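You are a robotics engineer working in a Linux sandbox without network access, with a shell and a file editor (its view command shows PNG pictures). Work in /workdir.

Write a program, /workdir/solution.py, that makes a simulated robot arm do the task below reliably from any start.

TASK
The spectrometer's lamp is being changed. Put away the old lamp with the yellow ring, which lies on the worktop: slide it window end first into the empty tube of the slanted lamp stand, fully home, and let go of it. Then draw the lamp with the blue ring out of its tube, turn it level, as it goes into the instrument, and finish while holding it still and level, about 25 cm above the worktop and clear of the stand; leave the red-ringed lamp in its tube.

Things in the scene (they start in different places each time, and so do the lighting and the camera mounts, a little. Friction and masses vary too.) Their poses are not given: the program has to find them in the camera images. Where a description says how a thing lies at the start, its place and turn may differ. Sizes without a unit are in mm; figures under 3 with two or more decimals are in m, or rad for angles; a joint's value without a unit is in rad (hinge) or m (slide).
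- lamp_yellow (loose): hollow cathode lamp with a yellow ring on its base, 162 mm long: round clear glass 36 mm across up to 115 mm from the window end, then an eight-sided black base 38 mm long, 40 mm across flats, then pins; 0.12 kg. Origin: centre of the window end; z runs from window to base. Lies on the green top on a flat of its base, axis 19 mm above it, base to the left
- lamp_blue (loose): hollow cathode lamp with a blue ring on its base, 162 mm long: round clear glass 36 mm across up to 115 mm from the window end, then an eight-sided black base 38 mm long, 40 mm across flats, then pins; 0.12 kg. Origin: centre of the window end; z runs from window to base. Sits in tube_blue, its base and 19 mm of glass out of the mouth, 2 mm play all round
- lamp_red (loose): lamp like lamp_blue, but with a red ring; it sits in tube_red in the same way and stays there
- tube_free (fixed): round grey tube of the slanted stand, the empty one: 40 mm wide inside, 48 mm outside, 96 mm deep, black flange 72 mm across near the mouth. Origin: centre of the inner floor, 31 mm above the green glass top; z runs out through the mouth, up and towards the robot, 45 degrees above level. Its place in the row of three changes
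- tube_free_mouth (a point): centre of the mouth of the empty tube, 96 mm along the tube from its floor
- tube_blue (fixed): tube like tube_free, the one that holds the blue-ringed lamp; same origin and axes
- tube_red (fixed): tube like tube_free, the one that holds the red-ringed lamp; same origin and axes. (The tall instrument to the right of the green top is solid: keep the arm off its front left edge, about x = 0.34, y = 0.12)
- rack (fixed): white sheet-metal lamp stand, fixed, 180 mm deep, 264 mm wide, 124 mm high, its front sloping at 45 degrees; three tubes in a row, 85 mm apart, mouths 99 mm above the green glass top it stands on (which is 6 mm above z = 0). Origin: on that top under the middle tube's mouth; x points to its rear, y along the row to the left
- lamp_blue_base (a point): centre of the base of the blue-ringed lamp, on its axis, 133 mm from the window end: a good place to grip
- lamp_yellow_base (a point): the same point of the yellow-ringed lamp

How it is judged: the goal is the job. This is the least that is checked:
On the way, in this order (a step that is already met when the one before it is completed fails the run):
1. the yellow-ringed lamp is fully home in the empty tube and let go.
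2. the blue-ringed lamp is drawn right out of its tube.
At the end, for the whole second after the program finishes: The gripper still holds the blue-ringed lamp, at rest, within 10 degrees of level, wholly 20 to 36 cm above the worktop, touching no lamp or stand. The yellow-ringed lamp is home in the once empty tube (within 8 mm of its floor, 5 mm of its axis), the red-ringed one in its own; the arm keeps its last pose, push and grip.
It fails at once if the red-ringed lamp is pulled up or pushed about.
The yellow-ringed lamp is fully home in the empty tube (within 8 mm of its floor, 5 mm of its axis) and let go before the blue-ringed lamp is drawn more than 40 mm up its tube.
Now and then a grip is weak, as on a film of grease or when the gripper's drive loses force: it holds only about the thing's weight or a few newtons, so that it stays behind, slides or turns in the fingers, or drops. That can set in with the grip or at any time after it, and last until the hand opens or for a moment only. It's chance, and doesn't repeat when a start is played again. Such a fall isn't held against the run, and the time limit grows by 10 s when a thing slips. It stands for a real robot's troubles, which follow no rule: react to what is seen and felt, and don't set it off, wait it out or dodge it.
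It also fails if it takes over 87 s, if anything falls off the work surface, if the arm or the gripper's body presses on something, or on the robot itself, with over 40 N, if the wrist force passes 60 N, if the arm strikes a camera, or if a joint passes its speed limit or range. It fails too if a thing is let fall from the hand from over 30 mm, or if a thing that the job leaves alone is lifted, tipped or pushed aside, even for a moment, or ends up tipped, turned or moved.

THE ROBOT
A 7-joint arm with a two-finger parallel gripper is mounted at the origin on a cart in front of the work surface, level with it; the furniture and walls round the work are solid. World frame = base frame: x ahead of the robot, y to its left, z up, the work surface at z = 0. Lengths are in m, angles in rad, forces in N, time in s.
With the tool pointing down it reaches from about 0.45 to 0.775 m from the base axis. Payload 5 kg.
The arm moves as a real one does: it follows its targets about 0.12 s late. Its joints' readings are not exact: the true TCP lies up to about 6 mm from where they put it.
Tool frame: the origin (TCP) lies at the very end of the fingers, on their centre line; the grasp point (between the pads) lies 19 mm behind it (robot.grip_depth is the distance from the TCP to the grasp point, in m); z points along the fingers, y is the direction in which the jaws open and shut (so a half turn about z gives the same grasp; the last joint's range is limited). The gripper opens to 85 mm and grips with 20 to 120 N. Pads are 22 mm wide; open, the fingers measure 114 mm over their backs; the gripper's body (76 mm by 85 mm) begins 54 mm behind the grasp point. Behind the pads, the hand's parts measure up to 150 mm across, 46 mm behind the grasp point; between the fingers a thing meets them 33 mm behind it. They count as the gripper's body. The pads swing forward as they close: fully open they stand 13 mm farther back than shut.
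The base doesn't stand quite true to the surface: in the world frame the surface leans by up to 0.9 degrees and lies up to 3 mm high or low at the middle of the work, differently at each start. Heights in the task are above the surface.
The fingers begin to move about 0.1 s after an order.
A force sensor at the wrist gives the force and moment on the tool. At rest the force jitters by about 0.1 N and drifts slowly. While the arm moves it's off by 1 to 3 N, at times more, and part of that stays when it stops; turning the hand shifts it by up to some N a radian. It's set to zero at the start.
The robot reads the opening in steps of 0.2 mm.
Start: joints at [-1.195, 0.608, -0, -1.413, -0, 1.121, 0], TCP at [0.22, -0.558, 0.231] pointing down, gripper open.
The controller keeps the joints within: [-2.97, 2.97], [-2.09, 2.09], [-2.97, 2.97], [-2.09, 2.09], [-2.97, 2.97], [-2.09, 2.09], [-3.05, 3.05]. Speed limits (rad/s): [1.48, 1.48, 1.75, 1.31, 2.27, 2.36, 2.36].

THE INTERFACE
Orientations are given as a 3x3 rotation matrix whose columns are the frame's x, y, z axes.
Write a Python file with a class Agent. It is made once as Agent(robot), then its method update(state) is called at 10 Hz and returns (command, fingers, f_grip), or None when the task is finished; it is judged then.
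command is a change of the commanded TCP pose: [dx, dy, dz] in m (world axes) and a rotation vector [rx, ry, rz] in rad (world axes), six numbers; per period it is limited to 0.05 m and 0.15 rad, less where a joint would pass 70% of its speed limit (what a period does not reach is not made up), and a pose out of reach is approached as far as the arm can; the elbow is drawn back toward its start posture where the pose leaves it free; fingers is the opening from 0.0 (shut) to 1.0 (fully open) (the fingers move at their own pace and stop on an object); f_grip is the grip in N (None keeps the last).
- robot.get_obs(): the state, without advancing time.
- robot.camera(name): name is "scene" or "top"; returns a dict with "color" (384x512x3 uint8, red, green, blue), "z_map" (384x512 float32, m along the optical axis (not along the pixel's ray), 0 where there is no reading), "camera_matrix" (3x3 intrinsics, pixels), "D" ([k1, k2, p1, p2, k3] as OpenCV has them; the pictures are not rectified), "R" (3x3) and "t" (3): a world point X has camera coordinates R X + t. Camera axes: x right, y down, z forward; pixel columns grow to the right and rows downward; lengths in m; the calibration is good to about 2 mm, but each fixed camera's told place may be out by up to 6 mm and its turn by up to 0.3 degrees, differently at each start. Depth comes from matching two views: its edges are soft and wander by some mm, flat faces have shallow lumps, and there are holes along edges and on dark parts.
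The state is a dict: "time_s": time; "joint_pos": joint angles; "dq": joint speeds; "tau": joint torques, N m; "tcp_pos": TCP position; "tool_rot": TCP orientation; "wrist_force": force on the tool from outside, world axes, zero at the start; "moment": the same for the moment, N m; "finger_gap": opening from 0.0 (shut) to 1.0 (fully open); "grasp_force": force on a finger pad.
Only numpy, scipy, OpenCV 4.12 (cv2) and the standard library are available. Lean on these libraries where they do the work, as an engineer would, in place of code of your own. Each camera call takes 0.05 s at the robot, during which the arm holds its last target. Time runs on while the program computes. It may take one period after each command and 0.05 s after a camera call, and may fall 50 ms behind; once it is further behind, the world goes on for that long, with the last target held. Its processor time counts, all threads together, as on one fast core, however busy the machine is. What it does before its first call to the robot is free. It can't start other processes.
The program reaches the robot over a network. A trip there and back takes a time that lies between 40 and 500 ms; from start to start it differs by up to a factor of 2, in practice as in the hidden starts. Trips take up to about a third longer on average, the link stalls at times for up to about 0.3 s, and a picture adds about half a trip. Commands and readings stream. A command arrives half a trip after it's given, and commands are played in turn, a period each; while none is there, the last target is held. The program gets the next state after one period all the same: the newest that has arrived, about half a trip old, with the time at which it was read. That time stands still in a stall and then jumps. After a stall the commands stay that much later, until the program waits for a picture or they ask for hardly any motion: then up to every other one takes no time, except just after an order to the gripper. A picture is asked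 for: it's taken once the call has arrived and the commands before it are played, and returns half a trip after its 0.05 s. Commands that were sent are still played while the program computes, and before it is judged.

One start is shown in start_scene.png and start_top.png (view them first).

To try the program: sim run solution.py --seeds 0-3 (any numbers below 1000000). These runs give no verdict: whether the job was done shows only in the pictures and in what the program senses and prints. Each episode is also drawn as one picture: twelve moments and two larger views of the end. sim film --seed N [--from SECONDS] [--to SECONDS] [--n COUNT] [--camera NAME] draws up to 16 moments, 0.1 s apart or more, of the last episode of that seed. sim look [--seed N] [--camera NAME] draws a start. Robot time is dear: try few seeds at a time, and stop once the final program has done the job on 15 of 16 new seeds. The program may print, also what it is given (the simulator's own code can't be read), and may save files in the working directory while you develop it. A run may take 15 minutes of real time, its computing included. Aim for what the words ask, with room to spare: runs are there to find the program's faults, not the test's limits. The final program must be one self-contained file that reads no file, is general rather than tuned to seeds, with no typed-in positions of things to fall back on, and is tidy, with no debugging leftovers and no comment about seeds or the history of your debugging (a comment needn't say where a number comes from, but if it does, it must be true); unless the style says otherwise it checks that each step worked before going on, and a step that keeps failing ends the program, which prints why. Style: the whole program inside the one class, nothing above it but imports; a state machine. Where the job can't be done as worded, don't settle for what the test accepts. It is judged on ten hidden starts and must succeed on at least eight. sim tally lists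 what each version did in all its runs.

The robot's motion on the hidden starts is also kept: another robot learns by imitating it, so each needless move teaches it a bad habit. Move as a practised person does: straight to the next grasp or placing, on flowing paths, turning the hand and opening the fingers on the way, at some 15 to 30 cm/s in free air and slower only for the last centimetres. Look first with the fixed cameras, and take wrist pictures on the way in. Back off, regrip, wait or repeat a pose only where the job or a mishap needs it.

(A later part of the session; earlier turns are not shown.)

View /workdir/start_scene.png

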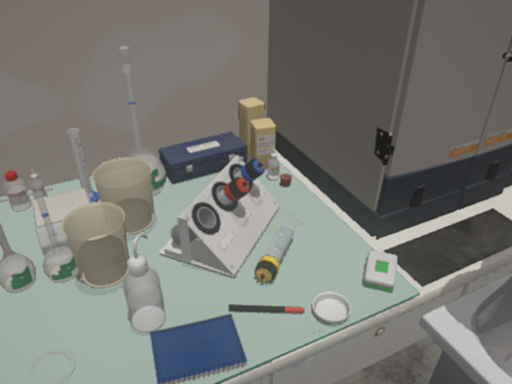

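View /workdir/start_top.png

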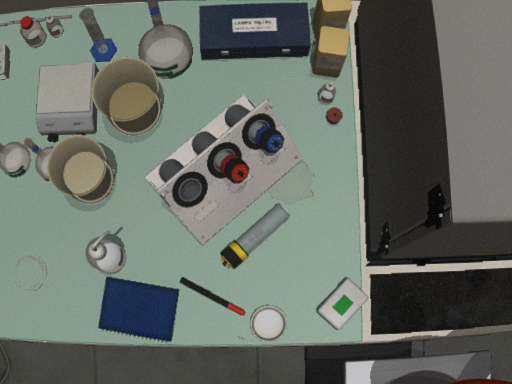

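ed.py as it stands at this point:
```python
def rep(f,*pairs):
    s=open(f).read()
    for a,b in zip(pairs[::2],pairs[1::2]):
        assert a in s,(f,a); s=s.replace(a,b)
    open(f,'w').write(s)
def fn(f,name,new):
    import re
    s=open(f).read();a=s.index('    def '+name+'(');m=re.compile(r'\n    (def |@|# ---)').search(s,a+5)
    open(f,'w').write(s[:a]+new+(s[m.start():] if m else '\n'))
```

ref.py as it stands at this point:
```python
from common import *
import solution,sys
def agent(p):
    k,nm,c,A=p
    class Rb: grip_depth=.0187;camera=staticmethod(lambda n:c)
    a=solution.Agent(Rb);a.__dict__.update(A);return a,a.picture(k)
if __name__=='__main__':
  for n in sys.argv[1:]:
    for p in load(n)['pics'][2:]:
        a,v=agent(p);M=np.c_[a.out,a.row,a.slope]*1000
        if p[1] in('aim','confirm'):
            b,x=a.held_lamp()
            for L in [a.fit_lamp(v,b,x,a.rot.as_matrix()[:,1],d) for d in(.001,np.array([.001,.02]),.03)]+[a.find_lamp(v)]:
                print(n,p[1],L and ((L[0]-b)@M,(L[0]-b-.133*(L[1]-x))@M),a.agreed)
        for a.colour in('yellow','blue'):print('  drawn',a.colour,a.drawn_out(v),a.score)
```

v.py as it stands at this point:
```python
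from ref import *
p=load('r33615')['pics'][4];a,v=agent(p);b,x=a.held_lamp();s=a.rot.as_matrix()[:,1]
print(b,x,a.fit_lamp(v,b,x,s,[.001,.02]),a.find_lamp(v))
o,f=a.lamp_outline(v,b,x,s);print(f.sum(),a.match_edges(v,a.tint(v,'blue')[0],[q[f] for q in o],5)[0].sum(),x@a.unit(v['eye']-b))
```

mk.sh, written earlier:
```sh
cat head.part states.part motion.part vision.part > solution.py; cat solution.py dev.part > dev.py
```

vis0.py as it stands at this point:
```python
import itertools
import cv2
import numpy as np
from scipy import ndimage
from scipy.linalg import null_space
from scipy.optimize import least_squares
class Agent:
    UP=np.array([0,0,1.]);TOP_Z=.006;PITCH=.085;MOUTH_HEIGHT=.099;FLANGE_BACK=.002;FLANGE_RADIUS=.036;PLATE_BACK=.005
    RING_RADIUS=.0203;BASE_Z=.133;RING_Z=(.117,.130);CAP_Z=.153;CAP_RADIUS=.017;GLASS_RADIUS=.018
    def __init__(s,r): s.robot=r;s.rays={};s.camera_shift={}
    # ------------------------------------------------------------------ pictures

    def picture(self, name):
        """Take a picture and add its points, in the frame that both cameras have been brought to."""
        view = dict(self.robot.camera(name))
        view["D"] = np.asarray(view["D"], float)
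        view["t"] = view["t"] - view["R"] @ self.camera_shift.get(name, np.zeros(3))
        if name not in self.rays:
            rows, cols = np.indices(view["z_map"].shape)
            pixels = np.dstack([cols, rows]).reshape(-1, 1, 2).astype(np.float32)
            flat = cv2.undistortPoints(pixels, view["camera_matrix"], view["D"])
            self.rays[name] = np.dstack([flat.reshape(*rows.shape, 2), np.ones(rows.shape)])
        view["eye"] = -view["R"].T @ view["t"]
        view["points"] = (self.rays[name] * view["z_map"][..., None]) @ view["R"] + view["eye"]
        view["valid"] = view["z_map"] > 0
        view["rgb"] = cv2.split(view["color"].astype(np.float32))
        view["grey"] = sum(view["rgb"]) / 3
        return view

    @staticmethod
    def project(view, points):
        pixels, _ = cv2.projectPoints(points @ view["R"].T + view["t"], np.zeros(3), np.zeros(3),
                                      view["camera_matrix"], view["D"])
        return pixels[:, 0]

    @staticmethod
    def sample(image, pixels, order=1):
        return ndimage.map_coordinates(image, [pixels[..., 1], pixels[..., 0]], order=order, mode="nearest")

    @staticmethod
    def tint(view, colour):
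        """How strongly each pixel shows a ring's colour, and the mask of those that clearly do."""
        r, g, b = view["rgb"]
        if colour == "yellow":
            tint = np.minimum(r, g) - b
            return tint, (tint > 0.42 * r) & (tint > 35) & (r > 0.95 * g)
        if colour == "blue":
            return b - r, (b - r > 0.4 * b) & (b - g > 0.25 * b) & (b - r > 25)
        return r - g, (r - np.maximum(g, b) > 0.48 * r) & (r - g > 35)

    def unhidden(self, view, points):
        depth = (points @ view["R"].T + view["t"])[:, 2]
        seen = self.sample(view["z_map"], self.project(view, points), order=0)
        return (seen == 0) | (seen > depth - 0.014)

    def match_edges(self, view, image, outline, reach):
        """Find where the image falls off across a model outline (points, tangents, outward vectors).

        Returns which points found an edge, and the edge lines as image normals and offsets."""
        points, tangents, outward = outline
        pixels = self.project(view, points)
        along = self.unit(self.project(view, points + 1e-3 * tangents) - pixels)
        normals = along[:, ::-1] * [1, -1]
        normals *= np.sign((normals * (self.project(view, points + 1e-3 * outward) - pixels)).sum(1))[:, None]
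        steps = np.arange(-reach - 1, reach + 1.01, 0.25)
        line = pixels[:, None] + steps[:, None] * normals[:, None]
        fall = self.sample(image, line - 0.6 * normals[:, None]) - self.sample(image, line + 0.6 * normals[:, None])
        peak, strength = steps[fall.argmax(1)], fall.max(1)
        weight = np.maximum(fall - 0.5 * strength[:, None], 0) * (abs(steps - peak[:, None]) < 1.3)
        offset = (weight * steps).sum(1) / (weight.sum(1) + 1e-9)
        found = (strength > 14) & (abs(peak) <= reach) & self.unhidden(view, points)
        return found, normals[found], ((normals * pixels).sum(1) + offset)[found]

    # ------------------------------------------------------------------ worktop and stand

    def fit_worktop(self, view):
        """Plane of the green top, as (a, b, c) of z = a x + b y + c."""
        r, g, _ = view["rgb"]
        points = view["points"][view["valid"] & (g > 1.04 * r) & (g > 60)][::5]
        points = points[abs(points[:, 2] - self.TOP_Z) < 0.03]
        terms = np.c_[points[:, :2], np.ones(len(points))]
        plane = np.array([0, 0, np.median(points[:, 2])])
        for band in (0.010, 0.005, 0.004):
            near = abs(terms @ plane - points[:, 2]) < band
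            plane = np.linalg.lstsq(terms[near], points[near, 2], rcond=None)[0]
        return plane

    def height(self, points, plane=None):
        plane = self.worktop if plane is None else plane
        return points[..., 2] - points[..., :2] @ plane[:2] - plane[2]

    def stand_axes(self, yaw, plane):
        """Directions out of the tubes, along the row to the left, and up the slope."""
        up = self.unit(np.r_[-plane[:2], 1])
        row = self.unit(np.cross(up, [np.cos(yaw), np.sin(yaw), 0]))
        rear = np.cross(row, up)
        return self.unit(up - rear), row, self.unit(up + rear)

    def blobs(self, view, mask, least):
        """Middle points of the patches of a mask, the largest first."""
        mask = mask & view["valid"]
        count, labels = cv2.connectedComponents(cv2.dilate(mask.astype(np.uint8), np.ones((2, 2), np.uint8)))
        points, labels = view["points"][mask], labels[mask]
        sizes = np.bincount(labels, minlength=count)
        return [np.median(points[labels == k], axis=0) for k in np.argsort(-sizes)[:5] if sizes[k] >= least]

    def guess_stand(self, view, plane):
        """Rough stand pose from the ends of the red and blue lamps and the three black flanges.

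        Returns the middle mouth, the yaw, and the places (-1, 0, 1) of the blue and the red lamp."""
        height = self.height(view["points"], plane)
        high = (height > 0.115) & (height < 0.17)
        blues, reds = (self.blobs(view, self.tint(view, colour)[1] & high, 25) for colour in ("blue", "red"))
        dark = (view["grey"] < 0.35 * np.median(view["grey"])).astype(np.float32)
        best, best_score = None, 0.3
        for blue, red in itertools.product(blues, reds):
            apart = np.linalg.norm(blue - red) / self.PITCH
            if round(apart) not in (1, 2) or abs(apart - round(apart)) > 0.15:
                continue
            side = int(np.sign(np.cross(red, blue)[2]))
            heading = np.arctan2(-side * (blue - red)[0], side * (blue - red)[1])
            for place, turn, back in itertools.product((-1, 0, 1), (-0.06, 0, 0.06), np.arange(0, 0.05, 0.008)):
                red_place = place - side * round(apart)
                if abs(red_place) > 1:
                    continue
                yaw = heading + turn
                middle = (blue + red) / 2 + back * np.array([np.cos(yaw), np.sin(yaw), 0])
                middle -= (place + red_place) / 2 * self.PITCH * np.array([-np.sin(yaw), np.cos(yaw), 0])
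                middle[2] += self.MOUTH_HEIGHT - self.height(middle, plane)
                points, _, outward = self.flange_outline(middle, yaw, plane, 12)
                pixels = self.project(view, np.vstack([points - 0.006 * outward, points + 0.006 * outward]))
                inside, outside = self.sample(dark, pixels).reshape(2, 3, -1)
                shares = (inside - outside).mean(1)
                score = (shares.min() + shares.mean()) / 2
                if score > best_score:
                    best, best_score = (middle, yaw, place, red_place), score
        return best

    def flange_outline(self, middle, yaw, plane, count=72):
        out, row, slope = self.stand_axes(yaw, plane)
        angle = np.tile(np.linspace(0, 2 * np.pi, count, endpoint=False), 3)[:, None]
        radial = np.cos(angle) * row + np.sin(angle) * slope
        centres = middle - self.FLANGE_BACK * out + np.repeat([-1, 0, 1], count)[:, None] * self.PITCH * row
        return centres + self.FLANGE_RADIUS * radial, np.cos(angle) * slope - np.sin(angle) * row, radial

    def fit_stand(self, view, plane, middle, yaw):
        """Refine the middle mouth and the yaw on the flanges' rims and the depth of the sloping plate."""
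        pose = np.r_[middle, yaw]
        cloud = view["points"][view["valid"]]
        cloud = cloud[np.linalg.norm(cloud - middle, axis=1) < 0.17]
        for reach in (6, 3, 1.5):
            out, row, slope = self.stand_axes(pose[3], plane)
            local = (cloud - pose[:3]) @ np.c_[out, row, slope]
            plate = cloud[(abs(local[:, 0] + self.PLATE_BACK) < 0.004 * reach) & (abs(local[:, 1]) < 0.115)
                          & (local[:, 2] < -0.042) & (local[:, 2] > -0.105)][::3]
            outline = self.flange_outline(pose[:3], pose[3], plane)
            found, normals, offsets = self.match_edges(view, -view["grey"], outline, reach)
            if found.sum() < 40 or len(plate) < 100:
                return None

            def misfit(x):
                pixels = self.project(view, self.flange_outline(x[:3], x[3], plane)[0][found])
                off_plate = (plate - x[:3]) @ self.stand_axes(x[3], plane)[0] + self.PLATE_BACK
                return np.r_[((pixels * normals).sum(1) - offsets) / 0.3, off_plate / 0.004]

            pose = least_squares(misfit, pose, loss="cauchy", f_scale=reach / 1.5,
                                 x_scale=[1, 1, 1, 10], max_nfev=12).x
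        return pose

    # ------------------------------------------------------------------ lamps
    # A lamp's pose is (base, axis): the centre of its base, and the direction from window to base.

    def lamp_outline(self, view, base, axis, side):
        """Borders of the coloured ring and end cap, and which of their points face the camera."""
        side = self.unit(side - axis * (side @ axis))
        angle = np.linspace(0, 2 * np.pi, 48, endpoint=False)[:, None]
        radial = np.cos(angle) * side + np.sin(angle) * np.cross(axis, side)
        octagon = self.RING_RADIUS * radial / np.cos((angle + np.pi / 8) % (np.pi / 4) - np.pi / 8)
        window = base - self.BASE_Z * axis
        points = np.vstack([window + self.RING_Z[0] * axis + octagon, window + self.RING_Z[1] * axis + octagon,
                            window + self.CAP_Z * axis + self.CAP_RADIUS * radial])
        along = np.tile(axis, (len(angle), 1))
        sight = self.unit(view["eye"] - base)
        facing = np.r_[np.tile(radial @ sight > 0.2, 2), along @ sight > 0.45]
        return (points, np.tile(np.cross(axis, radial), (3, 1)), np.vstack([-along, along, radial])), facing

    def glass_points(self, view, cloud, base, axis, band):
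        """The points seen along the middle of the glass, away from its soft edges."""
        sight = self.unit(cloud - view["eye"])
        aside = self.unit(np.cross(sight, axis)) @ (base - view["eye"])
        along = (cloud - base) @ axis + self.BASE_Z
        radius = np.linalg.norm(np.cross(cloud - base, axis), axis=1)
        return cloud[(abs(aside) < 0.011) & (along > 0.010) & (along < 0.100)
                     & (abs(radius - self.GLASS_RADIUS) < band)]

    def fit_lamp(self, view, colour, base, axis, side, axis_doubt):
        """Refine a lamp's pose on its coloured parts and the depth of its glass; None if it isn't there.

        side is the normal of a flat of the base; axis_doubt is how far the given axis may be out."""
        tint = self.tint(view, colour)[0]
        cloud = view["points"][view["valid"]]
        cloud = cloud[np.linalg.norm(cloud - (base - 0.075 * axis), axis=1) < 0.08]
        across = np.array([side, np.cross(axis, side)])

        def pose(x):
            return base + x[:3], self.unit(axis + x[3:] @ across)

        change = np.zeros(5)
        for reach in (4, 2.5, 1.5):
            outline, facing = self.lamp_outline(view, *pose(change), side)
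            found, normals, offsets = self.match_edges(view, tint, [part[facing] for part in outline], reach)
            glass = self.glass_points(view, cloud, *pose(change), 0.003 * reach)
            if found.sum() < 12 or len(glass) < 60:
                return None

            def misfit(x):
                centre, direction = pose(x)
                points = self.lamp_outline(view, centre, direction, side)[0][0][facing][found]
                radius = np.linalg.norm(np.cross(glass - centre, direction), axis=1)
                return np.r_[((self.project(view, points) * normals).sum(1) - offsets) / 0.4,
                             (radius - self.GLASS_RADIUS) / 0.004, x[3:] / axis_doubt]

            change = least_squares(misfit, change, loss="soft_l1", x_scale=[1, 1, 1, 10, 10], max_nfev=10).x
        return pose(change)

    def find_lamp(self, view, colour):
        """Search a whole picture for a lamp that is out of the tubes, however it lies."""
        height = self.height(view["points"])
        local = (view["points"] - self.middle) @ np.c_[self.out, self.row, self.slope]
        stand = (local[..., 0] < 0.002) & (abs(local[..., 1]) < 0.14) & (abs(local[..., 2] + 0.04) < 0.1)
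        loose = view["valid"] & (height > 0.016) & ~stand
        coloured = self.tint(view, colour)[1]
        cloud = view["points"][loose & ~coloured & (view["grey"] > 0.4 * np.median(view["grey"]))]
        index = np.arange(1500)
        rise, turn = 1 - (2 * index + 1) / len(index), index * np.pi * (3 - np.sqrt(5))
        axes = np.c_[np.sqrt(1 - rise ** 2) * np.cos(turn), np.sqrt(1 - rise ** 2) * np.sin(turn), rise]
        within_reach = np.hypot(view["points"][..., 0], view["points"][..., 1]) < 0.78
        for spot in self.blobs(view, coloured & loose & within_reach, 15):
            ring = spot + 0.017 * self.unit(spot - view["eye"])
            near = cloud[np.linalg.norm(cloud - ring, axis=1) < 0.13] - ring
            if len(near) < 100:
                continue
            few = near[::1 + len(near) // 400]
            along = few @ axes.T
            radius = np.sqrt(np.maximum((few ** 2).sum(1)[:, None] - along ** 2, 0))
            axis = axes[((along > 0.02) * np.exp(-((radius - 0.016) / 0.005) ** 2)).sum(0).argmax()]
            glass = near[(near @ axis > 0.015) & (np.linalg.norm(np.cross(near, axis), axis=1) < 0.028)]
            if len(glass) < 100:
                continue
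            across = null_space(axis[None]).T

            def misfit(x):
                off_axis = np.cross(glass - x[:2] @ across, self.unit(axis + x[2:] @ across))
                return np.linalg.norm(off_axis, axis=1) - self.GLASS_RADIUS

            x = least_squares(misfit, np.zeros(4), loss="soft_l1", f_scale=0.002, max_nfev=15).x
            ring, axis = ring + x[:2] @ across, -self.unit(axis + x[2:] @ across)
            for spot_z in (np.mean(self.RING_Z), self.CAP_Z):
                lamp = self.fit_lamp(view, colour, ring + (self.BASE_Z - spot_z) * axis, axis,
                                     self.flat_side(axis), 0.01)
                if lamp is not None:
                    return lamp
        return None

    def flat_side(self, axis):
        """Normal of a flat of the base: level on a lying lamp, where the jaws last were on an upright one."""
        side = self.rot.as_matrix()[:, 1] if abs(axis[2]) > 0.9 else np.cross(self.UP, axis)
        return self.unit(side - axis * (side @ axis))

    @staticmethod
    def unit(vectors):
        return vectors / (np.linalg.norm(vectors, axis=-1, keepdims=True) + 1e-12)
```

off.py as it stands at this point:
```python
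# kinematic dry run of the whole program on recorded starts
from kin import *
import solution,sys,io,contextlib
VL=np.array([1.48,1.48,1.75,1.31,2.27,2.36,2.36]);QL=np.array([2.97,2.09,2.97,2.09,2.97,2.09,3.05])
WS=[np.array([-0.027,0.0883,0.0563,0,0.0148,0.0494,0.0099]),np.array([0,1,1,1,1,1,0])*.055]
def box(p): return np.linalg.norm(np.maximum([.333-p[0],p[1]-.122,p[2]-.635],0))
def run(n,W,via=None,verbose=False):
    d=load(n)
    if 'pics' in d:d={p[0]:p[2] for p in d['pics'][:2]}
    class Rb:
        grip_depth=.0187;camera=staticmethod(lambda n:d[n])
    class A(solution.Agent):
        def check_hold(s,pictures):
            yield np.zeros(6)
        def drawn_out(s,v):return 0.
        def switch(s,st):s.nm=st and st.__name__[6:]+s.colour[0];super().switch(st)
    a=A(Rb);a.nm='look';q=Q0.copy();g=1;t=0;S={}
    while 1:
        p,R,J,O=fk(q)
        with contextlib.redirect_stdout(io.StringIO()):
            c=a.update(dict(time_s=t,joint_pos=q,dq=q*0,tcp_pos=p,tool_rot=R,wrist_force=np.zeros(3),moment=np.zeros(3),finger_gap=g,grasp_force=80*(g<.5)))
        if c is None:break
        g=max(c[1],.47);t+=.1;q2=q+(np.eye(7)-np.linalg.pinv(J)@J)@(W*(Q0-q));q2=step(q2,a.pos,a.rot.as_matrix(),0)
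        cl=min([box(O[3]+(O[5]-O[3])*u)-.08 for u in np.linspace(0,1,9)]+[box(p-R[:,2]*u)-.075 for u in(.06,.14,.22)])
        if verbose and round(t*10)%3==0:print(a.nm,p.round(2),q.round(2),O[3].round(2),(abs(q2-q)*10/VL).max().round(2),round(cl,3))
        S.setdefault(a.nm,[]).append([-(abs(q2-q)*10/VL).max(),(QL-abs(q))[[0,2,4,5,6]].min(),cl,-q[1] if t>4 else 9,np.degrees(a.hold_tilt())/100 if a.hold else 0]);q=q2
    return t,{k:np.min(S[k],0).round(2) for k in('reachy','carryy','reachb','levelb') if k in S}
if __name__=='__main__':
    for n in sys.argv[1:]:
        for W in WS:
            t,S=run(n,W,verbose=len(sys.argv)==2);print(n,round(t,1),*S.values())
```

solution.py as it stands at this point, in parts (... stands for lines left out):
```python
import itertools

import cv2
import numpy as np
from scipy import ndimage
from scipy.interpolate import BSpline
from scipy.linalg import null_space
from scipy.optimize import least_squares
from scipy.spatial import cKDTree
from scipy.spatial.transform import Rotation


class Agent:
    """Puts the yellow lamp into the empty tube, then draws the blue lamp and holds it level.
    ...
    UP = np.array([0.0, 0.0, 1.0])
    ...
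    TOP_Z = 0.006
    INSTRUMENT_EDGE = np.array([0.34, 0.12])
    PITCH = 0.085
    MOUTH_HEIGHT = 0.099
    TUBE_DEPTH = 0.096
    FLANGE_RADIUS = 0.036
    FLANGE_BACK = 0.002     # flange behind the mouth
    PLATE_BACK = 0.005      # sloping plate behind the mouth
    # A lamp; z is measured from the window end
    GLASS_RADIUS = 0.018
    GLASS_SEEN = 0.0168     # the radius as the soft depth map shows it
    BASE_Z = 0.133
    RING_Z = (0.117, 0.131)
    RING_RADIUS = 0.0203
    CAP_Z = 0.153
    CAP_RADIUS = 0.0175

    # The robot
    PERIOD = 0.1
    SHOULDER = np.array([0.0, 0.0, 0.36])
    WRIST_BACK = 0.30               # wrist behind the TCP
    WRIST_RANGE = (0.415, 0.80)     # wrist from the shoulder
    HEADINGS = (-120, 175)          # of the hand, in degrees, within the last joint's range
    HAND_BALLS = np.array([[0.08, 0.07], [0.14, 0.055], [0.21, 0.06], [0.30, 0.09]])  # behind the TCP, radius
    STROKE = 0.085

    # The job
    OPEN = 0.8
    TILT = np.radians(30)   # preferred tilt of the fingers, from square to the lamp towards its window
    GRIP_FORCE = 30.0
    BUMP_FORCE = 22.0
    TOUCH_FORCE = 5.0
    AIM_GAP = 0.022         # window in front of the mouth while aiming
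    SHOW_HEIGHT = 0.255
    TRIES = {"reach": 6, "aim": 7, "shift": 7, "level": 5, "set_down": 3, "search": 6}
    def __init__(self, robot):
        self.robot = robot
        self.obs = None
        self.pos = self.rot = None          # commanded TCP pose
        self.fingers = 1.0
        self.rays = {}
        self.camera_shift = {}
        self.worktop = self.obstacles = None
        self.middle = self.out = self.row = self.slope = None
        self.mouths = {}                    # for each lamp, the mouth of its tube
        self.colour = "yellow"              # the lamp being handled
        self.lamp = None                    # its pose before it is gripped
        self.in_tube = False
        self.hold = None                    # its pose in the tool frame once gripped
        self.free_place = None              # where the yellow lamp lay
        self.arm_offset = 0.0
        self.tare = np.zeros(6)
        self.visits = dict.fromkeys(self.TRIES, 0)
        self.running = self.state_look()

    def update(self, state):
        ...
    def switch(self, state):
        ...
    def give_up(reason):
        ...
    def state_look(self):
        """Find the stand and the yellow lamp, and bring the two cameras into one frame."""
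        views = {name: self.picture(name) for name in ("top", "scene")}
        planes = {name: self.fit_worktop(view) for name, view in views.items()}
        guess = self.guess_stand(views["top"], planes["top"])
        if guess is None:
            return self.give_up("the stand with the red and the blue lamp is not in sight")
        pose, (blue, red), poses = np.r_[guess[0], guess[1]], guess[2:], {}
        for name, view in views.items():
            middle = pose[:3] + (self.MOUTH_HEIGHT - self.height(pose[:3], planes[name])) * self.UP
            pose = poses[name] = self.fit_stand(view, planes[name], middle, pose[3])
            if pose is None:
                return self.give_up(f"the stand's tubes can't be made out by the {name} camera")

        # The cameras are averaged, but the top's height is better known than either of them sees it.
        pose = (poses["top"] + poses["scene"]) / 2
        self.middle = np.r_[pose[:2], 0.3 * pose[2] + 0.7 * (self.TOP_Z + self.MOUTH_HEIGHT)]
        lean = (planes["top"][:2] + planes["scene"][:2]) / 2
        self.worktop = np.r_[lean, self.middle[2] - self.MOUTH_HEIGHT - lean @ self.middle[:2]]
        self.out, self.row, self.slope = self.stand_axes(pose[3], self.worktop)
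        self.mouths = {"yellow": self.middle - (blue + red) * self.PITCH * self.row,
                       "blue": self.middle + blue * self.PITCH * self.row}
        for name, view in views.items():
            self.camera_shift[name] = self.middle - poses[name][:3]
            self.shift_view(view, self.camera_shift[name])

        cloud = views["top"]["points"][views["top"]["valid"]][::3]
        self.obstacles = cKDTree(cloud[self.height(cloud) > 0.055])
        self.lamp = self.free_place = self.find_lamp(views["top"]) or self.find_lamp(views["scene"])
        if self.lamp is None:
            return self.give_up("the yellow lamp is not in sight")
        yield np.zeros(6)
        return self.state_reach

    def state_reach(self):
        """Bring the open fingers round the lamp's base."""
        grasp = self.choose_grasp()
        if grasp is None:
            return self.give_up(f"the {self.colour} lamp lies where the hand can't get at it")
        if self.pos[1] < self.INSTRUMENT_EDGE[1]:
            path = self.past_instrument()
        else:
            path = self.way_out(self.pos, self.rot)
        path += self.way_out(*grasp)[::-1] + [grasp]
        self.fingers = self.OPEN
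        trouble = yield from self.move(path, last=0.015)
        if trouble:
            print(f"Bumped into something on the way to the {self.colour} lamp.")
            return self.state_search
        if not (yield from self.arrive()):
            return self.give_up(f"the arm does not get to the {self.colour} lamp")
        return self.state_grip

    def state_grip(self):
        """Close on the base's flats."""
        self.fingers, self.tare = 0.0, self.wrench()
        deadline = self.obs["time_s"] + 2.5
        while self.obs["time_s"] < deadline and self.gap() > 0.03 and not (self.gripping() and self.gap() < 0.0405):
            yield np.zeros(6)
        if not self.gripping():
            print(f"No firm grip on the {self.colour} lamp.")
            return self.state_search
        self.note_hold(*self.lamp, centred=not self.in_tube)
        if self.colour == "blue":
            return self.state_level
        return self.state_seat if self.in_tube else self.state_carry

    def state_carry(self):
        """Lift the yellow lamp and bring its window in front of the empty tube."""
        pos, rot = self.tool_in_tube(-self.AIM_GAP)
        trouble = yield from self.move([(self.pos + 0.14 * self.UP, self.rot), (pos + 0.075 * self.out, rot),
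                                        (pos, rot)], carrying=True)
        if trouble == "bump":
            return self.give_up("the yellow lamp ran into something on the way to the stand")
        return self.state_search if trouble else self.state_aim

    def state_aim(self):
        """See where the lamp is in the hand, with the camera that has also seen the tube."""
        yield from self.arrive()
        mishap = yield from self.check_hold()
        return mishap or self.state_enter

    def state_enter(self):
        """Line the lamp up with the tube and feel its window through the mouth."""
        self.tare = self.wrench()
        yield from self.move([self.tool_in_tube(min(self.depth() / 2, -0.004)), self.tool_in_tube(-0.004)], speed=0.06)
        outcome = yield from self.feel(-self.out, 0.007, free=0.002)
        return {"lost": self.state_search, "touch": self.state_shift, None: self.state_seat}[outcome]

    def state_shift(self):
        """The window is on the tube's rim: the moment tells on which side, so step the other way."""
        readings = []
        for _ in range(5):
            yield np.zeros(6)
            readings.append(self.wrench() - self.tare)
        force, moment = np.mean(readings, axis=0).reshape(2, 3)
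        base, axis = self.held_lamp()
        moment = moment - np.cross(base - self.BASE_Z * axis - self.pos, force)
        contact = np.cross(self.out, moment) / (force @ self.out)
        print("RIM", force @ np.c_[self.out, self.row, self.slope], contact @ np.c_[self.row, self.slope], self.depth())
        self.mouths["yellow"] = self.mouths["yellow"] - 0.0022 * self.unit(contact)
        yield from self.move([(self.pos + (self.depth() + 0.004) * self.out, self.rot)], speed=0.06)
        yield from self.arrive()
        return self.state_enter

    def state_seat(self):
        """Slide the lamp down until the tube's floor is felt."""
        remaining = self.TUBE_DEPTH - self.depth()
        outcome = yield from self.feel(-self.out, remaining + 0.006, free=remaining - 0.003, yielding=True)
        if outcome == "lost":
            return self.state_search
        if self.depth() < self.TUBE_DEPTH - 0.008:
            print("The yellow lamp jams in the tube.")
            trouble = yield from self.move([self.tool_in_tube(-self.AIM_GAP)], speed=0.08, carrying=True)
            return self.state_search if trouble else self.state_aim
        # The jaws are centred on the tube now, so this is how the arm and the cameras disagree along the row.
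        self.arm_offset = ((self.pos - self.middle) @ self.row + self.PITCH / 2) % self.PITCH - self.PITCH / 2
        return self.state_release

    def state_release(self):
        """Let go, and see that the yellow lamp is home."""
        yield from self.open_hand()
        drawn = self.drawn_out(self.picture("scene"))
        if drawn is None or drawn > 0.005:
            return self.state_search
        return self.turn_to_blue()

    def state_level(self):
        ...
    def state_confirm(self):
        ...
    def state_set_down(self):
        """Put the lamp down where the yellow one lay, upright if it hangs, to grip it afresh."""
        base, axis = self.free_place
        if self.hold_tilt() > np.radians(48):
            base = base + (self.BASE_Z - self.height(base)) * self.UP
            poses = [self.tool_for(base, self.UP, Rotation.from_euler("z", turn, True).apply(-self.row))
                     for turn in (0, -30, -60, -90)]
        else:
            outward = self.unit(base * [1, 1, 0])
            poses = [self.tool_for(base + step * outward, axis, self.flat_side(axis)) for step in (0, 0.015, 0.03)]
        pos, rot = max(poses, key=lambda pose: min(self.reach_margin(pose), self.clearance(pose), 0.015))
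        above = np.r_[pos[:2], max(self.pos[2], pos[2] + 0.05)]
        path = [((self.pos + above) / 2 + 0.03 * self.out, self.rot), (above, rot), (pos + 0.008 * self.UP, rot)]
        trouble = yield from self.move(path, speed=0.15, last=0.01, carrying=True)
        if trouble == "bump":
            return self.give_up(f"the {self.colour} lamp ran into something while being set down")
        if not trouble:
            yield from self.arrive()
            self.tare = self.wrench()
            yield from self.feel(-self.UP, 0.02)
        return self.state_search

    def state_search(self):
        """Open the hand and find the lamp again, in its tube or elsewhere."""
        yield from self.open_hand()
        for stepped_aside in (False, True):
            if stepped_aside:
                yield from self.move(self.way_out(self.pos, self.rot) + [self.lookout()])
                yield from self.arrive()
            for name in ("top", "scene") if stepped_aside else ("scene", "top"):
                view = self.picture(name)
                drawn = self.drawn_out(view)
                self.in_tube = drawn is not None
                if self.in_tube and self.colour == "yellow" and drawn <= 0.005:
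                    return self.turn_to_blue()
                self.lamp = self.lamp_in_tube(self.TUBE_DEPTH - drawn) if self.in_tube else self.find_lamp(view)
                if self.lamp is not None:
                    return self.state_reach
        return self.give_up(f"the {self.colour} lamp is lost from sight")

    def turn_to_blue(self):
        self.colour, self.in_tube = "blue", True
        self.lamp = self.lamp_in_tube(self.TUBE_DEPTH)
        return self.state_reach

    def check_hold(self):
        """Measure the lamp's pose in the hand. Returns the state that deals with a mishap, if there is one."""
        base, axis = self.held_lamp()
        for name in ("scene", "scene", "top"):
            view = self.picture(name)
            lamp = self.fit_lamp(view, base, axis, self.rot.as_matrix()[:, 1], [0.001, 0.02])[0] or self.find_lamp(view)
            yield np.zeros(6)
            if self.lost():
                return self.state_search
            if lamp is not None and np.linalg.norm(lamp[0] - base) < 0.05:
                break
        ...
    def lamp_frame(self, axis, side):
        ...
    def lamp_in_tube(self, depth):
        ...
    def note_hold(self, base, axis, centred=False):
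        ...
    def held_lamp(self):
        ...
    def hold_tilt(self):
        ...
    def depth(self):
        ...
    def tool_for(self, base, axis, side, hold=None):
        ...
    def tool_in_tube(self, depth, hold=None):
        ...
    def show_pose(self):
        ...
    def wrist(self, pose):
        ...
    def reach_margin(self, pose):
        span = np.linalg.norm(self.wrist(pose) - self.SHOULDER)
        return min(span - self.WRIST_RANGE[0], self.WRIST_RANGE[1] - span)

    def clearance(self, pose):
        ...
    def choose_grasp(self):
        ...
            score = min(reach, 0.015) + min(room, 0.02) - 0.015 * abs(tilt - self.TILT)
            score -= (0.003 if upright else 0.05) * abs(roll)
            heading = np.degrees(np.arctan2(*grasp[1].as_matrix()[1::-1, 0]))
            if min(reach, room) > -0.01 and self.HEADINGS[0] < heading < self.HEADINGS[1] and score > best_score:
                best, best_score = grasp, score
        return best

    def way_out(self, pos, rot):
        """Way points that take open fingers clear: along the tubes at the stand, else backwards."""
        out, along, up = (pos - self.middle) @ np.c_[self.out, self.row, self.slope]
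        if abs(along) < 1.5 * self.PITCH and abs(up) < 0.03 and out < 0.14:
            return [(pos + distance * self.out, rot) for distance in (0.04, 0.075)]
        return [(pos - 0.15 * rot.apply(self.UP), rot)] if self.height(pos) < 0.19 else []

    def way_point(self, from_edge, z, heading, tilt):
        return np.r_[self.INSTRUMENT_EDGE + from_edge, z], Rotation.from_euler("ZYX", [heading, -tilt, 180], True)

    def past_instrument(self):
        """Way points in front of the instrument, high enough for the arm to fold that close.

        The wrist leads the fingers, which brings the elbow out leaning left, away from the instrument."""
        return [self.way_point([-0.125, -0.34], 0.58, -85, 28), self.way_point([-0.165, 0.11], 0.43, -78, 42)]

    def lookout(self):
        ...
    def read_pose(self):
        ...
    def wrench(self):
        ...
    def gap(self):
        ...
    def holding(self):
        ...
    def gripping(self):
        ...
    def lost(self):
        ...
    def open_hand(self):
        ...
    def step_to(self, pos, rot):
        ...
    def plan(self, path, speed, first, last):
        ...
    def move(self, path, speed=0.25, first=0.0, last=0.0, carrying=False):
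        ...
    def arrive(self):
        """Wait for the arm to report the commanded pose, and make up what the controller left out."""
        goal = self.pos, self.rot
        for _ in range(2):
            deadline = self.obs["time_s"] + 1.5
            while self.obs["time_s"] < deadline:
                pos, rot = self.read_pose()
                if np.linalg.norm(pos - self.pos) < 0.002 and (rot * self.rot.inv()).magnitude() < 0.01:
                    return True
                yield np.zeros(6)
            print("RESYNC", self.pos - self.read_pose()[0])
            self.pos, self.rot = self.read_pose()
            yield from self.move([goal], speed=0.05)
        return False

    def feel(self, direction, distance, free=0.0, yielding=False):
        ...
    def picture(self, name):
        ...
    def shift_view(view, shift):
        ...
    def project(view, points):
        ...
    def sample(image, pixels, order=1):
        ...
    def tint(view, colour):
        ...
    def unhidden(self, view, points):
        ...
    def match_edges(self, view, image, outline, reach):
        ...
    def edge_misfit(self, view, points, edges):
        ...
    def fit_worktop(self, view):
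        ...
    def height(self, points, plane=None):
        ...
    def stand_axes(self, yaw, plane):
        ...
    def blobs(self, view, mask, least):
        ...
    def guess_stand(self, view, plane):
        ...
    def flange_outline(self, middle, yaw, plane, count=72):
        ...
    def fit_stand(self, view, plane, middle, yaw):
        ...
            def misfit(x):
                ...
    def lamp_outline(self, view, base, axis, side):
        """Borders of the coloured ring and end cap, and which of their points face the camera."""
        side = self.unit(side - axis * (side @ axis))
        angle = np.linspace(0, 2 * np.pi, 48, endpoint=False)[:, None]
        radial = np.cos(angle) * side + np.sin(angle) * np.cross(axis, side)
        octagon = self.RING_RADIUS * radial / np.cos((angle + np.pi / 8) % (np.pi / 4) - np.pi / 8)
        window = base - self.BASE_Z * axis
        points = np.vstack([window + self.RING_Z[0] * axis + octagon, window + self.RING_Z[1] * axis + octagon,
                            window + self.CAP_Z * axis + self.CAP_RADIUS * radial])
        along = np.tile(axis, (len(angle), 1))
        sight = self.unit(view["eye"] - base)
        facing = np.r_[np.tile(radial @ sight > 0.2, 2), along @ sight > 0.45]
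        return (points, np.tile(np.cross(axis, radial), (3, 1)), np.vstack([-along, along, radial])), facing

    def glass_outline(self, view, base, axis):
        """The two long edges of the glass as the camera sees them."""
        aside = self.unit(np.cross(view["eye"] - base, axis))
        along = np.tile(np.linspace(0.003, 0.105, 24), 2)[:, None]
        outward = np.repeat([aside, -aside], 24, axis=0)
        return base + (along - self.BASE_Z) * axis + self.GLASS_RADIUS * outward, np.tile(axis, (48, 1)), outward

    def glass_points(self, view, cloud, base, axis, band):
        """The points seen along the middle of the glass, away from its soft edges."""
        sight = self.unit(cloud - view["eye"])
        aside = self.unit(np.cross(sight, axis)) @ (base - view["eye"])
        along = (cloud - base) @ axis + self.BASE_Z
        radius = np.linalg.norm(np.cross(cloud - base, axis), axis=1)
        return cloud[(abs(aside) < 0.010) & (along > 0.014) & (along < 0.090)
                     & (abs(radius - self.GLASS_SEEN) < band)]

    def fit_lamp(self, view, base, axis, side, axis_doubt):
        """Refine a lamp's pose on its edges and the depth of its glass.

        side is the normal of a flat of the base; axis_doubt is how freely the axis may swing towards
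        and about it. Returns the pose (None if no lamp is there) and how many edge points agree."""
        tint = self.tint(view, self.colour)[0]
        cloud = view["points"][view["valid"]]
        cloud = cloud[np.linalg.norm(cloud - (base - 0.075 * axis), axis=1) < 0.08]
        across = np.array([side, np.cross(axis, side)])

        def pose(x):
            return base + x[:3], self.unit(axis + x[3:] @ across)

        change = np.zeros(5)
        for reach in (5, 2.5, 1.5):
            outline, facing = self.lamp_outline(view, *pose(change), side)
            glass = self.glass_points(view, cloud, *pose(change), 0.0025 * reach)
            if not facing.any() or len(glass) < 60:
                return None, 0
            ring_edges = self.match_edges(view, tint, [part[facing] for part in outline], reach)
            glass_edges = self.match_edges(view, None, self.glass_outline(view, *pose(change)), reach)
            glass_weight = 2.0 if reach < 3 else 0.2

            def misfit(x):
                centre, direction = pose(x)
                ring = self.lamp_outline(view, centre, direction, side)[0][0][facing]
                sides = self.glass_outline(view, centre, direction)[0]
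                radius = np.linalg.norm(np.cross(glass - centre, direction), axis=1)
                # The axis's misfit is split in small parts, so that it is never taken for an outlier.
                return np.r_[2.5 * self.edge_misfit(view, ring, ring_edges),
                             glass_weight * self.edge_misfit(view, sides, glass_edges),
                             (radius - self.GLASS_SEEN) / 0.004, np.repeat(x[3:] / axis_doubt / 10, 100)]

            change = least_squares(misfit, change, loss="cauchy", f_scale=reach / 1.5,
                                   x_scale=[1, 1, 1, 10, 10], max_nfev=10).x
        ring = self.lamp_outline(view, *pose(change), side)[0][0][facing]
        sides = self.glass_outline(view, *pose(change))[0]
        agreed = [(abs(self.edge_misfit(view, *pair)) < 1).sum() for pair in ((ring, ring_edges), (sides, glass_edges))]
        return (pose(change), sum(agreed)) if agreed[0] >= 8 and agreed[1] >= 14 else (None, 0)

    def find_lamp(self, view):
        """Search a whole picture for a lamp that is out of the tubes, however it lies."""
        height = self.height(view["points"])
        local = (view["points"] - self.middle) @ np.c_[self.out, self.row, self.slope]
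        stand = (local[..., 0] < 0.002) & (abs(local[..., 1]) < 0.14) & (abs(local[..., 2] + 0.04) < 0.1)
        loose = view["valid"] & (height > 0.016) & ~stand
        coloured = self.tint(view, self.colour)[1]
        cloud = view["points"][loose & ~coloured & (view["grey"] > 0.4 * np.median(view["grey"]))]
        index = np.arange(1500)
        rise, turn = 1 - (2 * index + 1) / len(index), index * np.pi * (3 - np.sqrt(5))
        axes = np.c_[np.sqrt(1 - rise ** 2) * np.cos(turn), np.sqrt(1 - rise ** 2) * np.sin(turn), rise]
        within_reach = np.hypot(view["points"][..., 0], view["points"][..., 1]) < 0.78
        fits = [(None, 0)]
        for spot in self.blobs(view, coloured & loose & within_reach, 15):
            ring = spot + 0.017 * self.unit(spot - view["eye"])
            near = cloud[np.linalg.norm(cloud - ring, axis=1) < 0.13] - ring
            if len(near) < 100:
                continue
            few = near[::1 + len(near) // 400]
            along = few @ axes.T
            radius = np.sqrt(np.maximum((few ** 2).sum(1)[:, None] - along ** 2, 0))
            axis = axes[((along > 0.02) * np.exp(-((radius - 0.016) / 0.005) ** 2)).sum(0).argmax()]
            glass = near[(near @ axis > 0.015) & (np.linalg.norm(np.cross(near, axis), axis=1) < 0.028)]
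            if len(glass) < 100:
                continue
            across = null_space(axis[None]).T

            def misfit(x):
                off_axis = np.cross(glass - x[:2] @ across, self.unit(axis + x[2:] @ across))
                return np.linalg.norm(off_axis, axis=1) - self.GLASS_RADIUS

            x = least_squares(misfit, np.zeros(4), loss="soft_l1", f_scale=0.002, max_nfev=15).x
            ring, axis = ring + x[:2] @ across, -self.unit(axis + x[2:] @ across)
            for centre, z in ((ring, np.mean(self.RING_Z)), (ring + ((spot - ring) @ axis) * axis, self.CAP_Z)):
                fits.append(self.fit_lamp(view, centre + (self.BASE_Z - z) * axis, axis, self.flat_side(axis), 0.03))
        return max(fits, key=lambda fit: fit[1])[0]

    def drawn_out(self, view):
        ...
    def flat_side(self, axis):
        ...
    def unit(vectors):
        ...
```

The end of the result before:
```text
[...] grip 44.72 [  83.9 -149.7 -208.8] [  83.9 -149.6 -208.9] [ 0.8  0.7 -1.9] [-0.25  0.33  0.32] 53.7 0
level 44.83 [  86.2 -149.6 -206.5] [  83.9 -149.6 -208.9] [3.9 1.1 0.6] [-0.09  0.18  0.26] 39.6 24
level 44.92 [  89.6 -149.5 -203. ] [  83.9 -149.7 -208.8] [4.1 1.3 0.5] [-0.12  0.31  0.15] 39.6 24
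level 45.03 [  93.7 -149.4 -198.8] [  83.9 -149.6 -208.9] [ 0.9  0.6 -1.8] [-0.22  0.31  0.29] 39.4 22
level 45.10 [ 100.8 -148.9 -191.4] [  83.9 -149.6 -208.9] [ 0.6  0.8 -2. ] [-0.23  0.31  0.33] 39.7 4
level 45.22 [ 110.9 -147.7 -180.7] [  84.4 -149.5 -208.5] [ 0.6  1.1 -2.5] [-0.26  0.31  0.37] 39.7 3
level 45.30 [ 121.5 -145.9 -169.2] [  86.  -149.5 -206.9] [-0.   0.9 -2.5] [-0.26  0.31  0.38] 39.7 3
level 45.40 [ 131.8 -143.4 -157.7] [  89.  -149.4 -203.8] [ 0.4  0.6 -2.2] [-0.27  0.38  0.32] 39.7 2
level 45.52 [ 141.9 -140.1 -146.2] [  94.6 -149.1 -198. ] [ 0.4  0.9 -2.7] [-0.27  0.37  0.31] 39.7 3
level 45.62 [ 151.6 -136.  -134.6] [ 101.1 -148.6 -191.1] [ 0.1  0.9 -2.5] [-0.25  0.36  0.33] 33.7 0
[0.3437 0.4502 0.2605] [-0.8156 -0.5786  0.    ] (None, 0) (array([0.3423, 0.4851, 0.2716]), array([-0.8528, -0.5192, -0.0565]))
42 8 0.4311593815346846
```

```bash
cd /workdir; python3 - <<'E'
from ed import *
fn('vision.part','glass_outline','''    def glass_outline(self, view, base, axis):
        """The outline of the glass as the camera sees it: its two long edges, then the window's rim."""
        aside = self.unit(np.cross(view["eye"] - base, axis))
        outward = np.repeat([aside, -aside], 24, axis=0)
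        along = np.tile(np.linspace(0.003, 0.105, 24), 2)[:, None]
        bulge = np.cross(aside, axis) * np.sign((view["eye"] - base + self.BASE_Z * axis) @ axis)
        angle = np.linspace(-1, 1, self.RIM_POINTS)[:, None]
        radial = np.cos(angle) * bulge + np.sin(angle) * aside
        points = np.vstack([along * axis + self.GLASS_RADIUS * outward, self.GLASS_RADIUS * radial])
        return (base - self.BASE_Z * axis + points,
                np.vstack([np.tile(axis, (len(along), 1)), np.cross(axis, radial)]),
                np.vstack([outward, np.tile(-axis, (len(angle), 1))]))
''')
fn('vision.part','glass_points','''    def glass_points(self, view, cloud, base, axis, band):
        """The points seen along the middle of the glass, away from its soft edges."""
        sight = self.unit(cloud - view["eye"])
        aside = self.unit(np.cross(sight, axis)) @ (base - view["eye"])
        along = (cloud - base) @ axis
        radial = cloud - base - along[:, None] * axis
        return cloud[(abs(aside) < 0.010) & (abs(along + self.BASE_Z - 0.052) < 0.038) & ((radial * sight).sum(1) < 0)
                     & (abs(np.linalg.norm(radial, axis=1) - self.GLASS_SEEN) < band)]
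''')
s=open('vision.part').read();a=s.index('        ring = self.lamp_outline(view, *pose(change), side)[0][0][facing]');b=s.index('\n    def find_lamp')
s=s[:a]+'''        on_ring, on_sides, on_rim = (found.sum() for found in (ring_edges[0], *np.split(glass_edges[0], [-self.RIM_POINTS])))
        if on_sides < 14 or on_ring < 2 or on_ring + on_rim < 10:
            return None, 0
        return pose(change), on_ring + on_sides + on_rim
'''+s[b:]
s=s.replace('''        on_ring, on_sides, on_rim = (found.sum() for found in (ring_edges[0], *np.split(glass_edges[0], [-self.RIM_POINTS])))
''','''        on_ring, on_rim = ring_edges[0].sum(), glass_edges[0][-self.RIM_POINTS:].sum()
        on_sides = glass_edges[0].sum() - on_rim
''')
open('vision.part','w').write(s)
rep('vision.part','along @ sight > 0.45','along @ sight > 0.35',
'''                off_axis = np.cross(glass - x[:2] @ across, self.unit(axis + x[2:] @ across))
                return np.linalg.norm(off_axis, axis=1) - self.GLASS_RADIUS
''','''                off_axis = np.cross(glass - x[:2] @ across, self.unit(axis + x[2:] @ across))
                return np.linalg.norm(off_axis, axis=1) - self.GLASS_RADIUS
''')
s=open('vision.part').read();a=s.index('            across = null_space');b=s.index('            for centre, z in')
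s=s[:a]+'''            # The axis runs parallel to the strip of glass that is seen, a little behind it.
            middle = glass.mean(0)
            line = np.linalg.svd(glass - middle, full_matrices=False)[2][0]
            axis = -line * np.sign(line @ axis)
            middle += ring + 0.013 * self.unit(np.cross(axis, np.cross(spot - view["eye"], axis)))
            for mark, z in ((ring, np.mean(self.RING_Z)), (spot, np.mean(self.RING_Z)), (spot, self.CAP_Z)):
                base = middle + ((mark - middle) @ axis + self.BASE_Z - z) * axis
                fits.append(self.fit_lamp(view, base, axis, self.flat_side(axis), 0.03))
'''+s[s.index('        return max(fits'):]
s=s.replace('((ring, np.mean(self.RING_Z)), (spot, np.mean(self.RING_Z)), (spot, self.CAP_Z))','(np.mean(self.RING_Z), self.CAP_Z)').replace('for mark, z in','for z in').replace('((mark - middle)','((spot - middle)')
open('vision.part','w').write(s)
rep('head.part','from scipy.linalg import null_space\n','','    CAP_RADIUS = 0.0175\n','    CAP_RADIUS = 0.0175\n    RIM_POINTS = 12         # edge points sought on the window\'s rim\n',
'    WRIST_RANGE','    SENSOR_BACK = 0.22              # force sensor behind the TCP\n    WRIST_RANGE',
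'        self.arm_offset = 0.0\n','        self.arm_offset = 0.0               # how far the arm and the cameras disagree along the row\n',
'    AIM_GAP','    LEAD = 0.0018           # of the command over the arm when feeling; a millimetre presses with about 17 N\n    HOME = 0.006            # a lamp seen no farther than this from the floor is home\n    AIM_GAP')
fn('states.part','state_reach','''    def state_reach(self):
        """Bring the open fingers round the lamp's base."""
        grasp = self.choose_grasp()
        if grasp is None:
            return self.give_up(f"the {self.colour} lamp lies where the hand can't get at it")
        path = self.way_out(*grasp)[::-1] + [grasp]
        if self.pos[1] < self.INSTRUMENT_EDGE[1]:
            path = self.past_instrument() + path
        elif np.linalg.norm(grasp[0] - self.pos) < 0.02 and (grasp[1] * self.rot.inv()).magnitude() < 0.3:
            path = [grasp]
        else:
            path = self.way_out(self.pos, self.rot) + path
        self.fingers = self.OPEN
        trouble = yield from self.move(path, speed=0.19 if self.in_tube else 0.25, last=0.015)
        if trouble:
            print(f"Bumped into something on the way to the {self.colour} lamp.")
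            return self.state_search
        if not (yield from self.arrive()):
            return self.give_up(f"the arm does not get to the {self.colour} lamp")
        return self.state_grip
''')
fn('states.part','state_enter','''    def state_enter(self):
        """Line the lamp up with the tube and feel its window through the mouth."""
        self.tare = self.wrench()
        self.arm_offset = self.hold[0][1]   # the lamp is truly midway between the jaws
        path = [self.tool_in_tube(depth) for depth in (min(self.depth() / 2, -0.004), -0.004)]
        yield from self.move(path, speed=0.06)
        outcome = yield from self.feel(-self.out, 0.007, free=0.0035)
        return {"lost": self.state_search, "touch": self.state_shift, None: self.state_seat}[outcome]
''')
fn('states.part','state_shift','''    def state_shift(self):
        """The window is on the tube's rim: the moment tells to which side the lamp is off."""
        print("The yellow lamp met the tube's rim.")
        force, moment = (self.wrench() - self.tare).reshape(2, 3)
        base, axis = self.held_lamp()
        sensor = self.pos - self.SENSOR_BACK * self.rot.apply(self.UP)
        moment = moment - np.cross(base - self.BASE_Z * axis - sensor, force)
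        self.note_hold(base + 0.003 * self.unit(np.cross(self.out, moment)), axis)
        yield from self.move([(self.pos + (self.depth() + 0.005) * self.out, self.rot)], speed=0.06)
        yield from self.arrive()
        return self.state_enter
''')
fn('states.part','state_seat','''    def state_seat(self):
        """Slide the lamp down until the tube's floor is felt."""
        remaining = self.TUBE_DEPTH - self.depth()
        outcome = yield from self.feel(-self.out, remaining + 0.006, free=remaining - 0.0035)
        if outcome == "lost":
            return self.state_search
        if self.depth() < self.TUBE_DEPTH - 0.008:
            print("The yellow lamp jams in the tube.")
            trouble = yield from self.move([self.tool_in_tube(-self.AIM_GAP)], speed=0.08, carrying=True)
            return self.state_search if trouble else self.state_aim
        return self.state_release
''')
fn('states.part','state_search','''    def state_search(self):
        """Open the hand and find the lamp again, in its tube or elsewhere."""
        yield from self.open_hand()
        for stepped_aside in (False, True):
            if stepped_aside:
                yield from self.move(self.way_out(self.pos, self.rot) + [self.lookout()], speed=0.2)
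                yield from self.arrive()
            for name in ("top", "scene") if stepped_aside else ("scene", "top"):
                view = self.picture(name)
                drawn = self.drawn_out(view)
                self.in_tube = drawn is not None
                if self.in_tube and self.colour == "yellow" and drawn <= self.HOME:
                    return self.turn_to_blue()
                self.lamp = self.lamp_in_tube(self.TUBE_DEPTH - drawn) if self.in_tube else self.find_at_rest(view, name)
                if self.lamp is not None:
                    return self.state_reach
        return self.give_up(f"the {self.colour} lamp is lost from sight")

    def find_at_rest(self, view, name):
        """Find the lamp and watch it until it lies still, since a fallen one may roll on."""
        lamp = self.find_lamp(view)
        for _ in range(6):
            if lamp is None:
                break
            before, lamp = lamp, self.find_lamp(self.picture(name))
            if lamp is not None and np.linalg.norm(lamp[0] - before[0]) < 0.006:
                return lamp
        return None
''')
rep('states.part','drawn > 0.005','drawn > self.HOME','pos + 0.008 * self.UP','pos + 0.012 * self.UP','self.feel(-self.UP, 0.02)','self.feel(-self.UP, 0.022)',
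'''        trouble = yield from self.move([(self.pos + 0.14 * self.UP, self.rot), (pos + 0.075 * self.out, rot),
                                        (pos, rot)], carrying=True)
''','''        lifted = self.pos + max(0.15 - self.height(self.pos), 0.08) * self.UP
        trouble = yield from self.move([(lifted, self.rot), (pos + 0.075 * self.out, rot), (pos, rot)], carrying=True)
''')
fn('motion.part','feel','''    def feel(self, direction, distance, free=0.0):
        """Push the held lamp along a line: "touch" if it meets something, "lost" if it slips out.

        Past the stretch known to be free, the command leads the arm's late reports by only a little,
        which bounds the force."""
        start, sent, step = self.pos, 0.0, 0.0
        deadline = self.obs["time_s"] + 8.0
        while self.obs["time_s"] < deadline:
            if self.lost():
                return "lost"
            push = (self.tare - self.wrench())[:3] @ direction
            reached = (self.read_pose()[0] - start) @ direction
            if push > (self.TOUCH_FORCE if reached > free - 0.002 else self.BUMP_FORCE):
                yield self.step_to(start + max(reached - 0.0004, sent - 0.015) * direction, self.rot)
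                return "touch"
            if reached > distance - 0.001:
                break
            step = min(step + 0.002, np.clip((free - sent) / 2, 0.0015, 0.007))
            step = np.clip(min(distance, max(reached, free) + self.LEAD) - sent, 0, step)
            sent += step
            yield self.step_to(start + sent * direction, self.rot)
        return None
''')
fn('motion.part','way_out','''    def way_out(self, pos, rot):
        """Way points that take open fingers clear: along the tubes at the stand, else backwards."""
        out, along, up = self.on_stand(pos)
        if abs(along) < 1.5 * self.PITCH and abs(up) < 0.03:
            lamp_out = self.on_stand(self.lamp[0])[0] if self.in_tube else self.BASE_Z - self.TUBE_DEPTH
            return [(pos + gain * self.out, rot) for gain in lamp_out - out + np.array([0.033, 0.068]) if gain > 0]
        return [(pos - 0.15 * rot.apply(self.UP), rot)] if self.height(pos) < 0.16 else []

    def on_stand(self, points):
        """Coordinates from the middle mouth: out of the tubes, along the row, up the slope."""
        return (points - self.middle) @ np.c_[self.out, self.row, self.slope]
''')
rep('vision.part','(view["points"] - self.middle) @ np.c_[self.out, self.row, self.slope]','self.on_stand(view["points"])')
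rep('motion.part','            print("RESYNC", self.pos - self.read_pose()[0])\n','')
rep('off.py','check_hold(s,pictures)','check_hold(s)')
E
sh mk.sh; cat > v.py <<'E'
from ref import *
for n in 'r28399 r23910 r12431 r47276 r52178 r33615'.split():
    P=load(n)['pics']
    for i,p in enumerate(P):
        if i<2:p=p[:3]+(P[2][3],)
        a,v=agent(p);M=np.c_[a.out,a.row,a.slope]*1000
        if p[1] in('aim','confirm'):
            b,x=a.held_lamp();L,sc=a.fit_lamp(v,b,x,a.rot.as_matrix()[:,1],[.001,.02])
            print(n,p[1],sc,*[K and np.r_[(K[0]-b)@M,(K[0]-b-.133*(K[1]-x))@M].round(1) for K in (L,a.find_lamp(v))])
        elif p[1]!='release':
            L=a.find_lamp(v);print(n,p[1],p[0],L and np.r_[L].round(3))
    a.colour='yellow';a.in_tube=False;a.lamp=a.free_place;g=a.choose_grasp();print('   tips',a.on_stand(g[0]+np.outer([-.041,.041],g[1].as_matrix()[:,1])).round(3).ravel())
E
python3 v.py
```

```text
r28399 look top [ 0.349  0.389  0.023 -0.611  0.792  0.009]
r28399 look scene [ 0.351  0.391  0.029 -0.6    0.799  0.041]
r28399 aim 87 [ 7.  -3.   1.7  7.  -3.   1. ] [ 9.2 -1.   1.7  9.3 -4.4  1. ]
r28399 aim 90 [ 6.8 -3.1  1.7  6.8 -3.1  1.4] [ 6.2 -3.6  1.7  6.2 -2.9  1.1]
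Traceback (most recent call last):
  File "/workdir/v.py", line 12, in <module>
    a.colour='yellow';a.in_tube=False;a.lamp=a.free_place;g=a.choose_grasp();print('   tips',a.on_stand(g[0]+np.outer([-.041,.041],g[1].as_matrix()[:,1])).round(3).ravel())
                                                            ~~~~~~~~~~~~~~^^
  File "/workdir/solution.py", line 418, in choose_grasp
    room = np.inf if self.in_tube else self.clearance(grasp)
                                       ~~~~~~~~~~~~~~^^^^^^^
  File "/workdir/solution.py", line 394, in clearance
    return (self.obstacles.query(centres)[0] - self.HAND_BALLS[:, 1]).min()
            ^^^^^^^^^^^^^^^^^^^^
AttributeError: 'NoneType' object has no attribute 'query'
```

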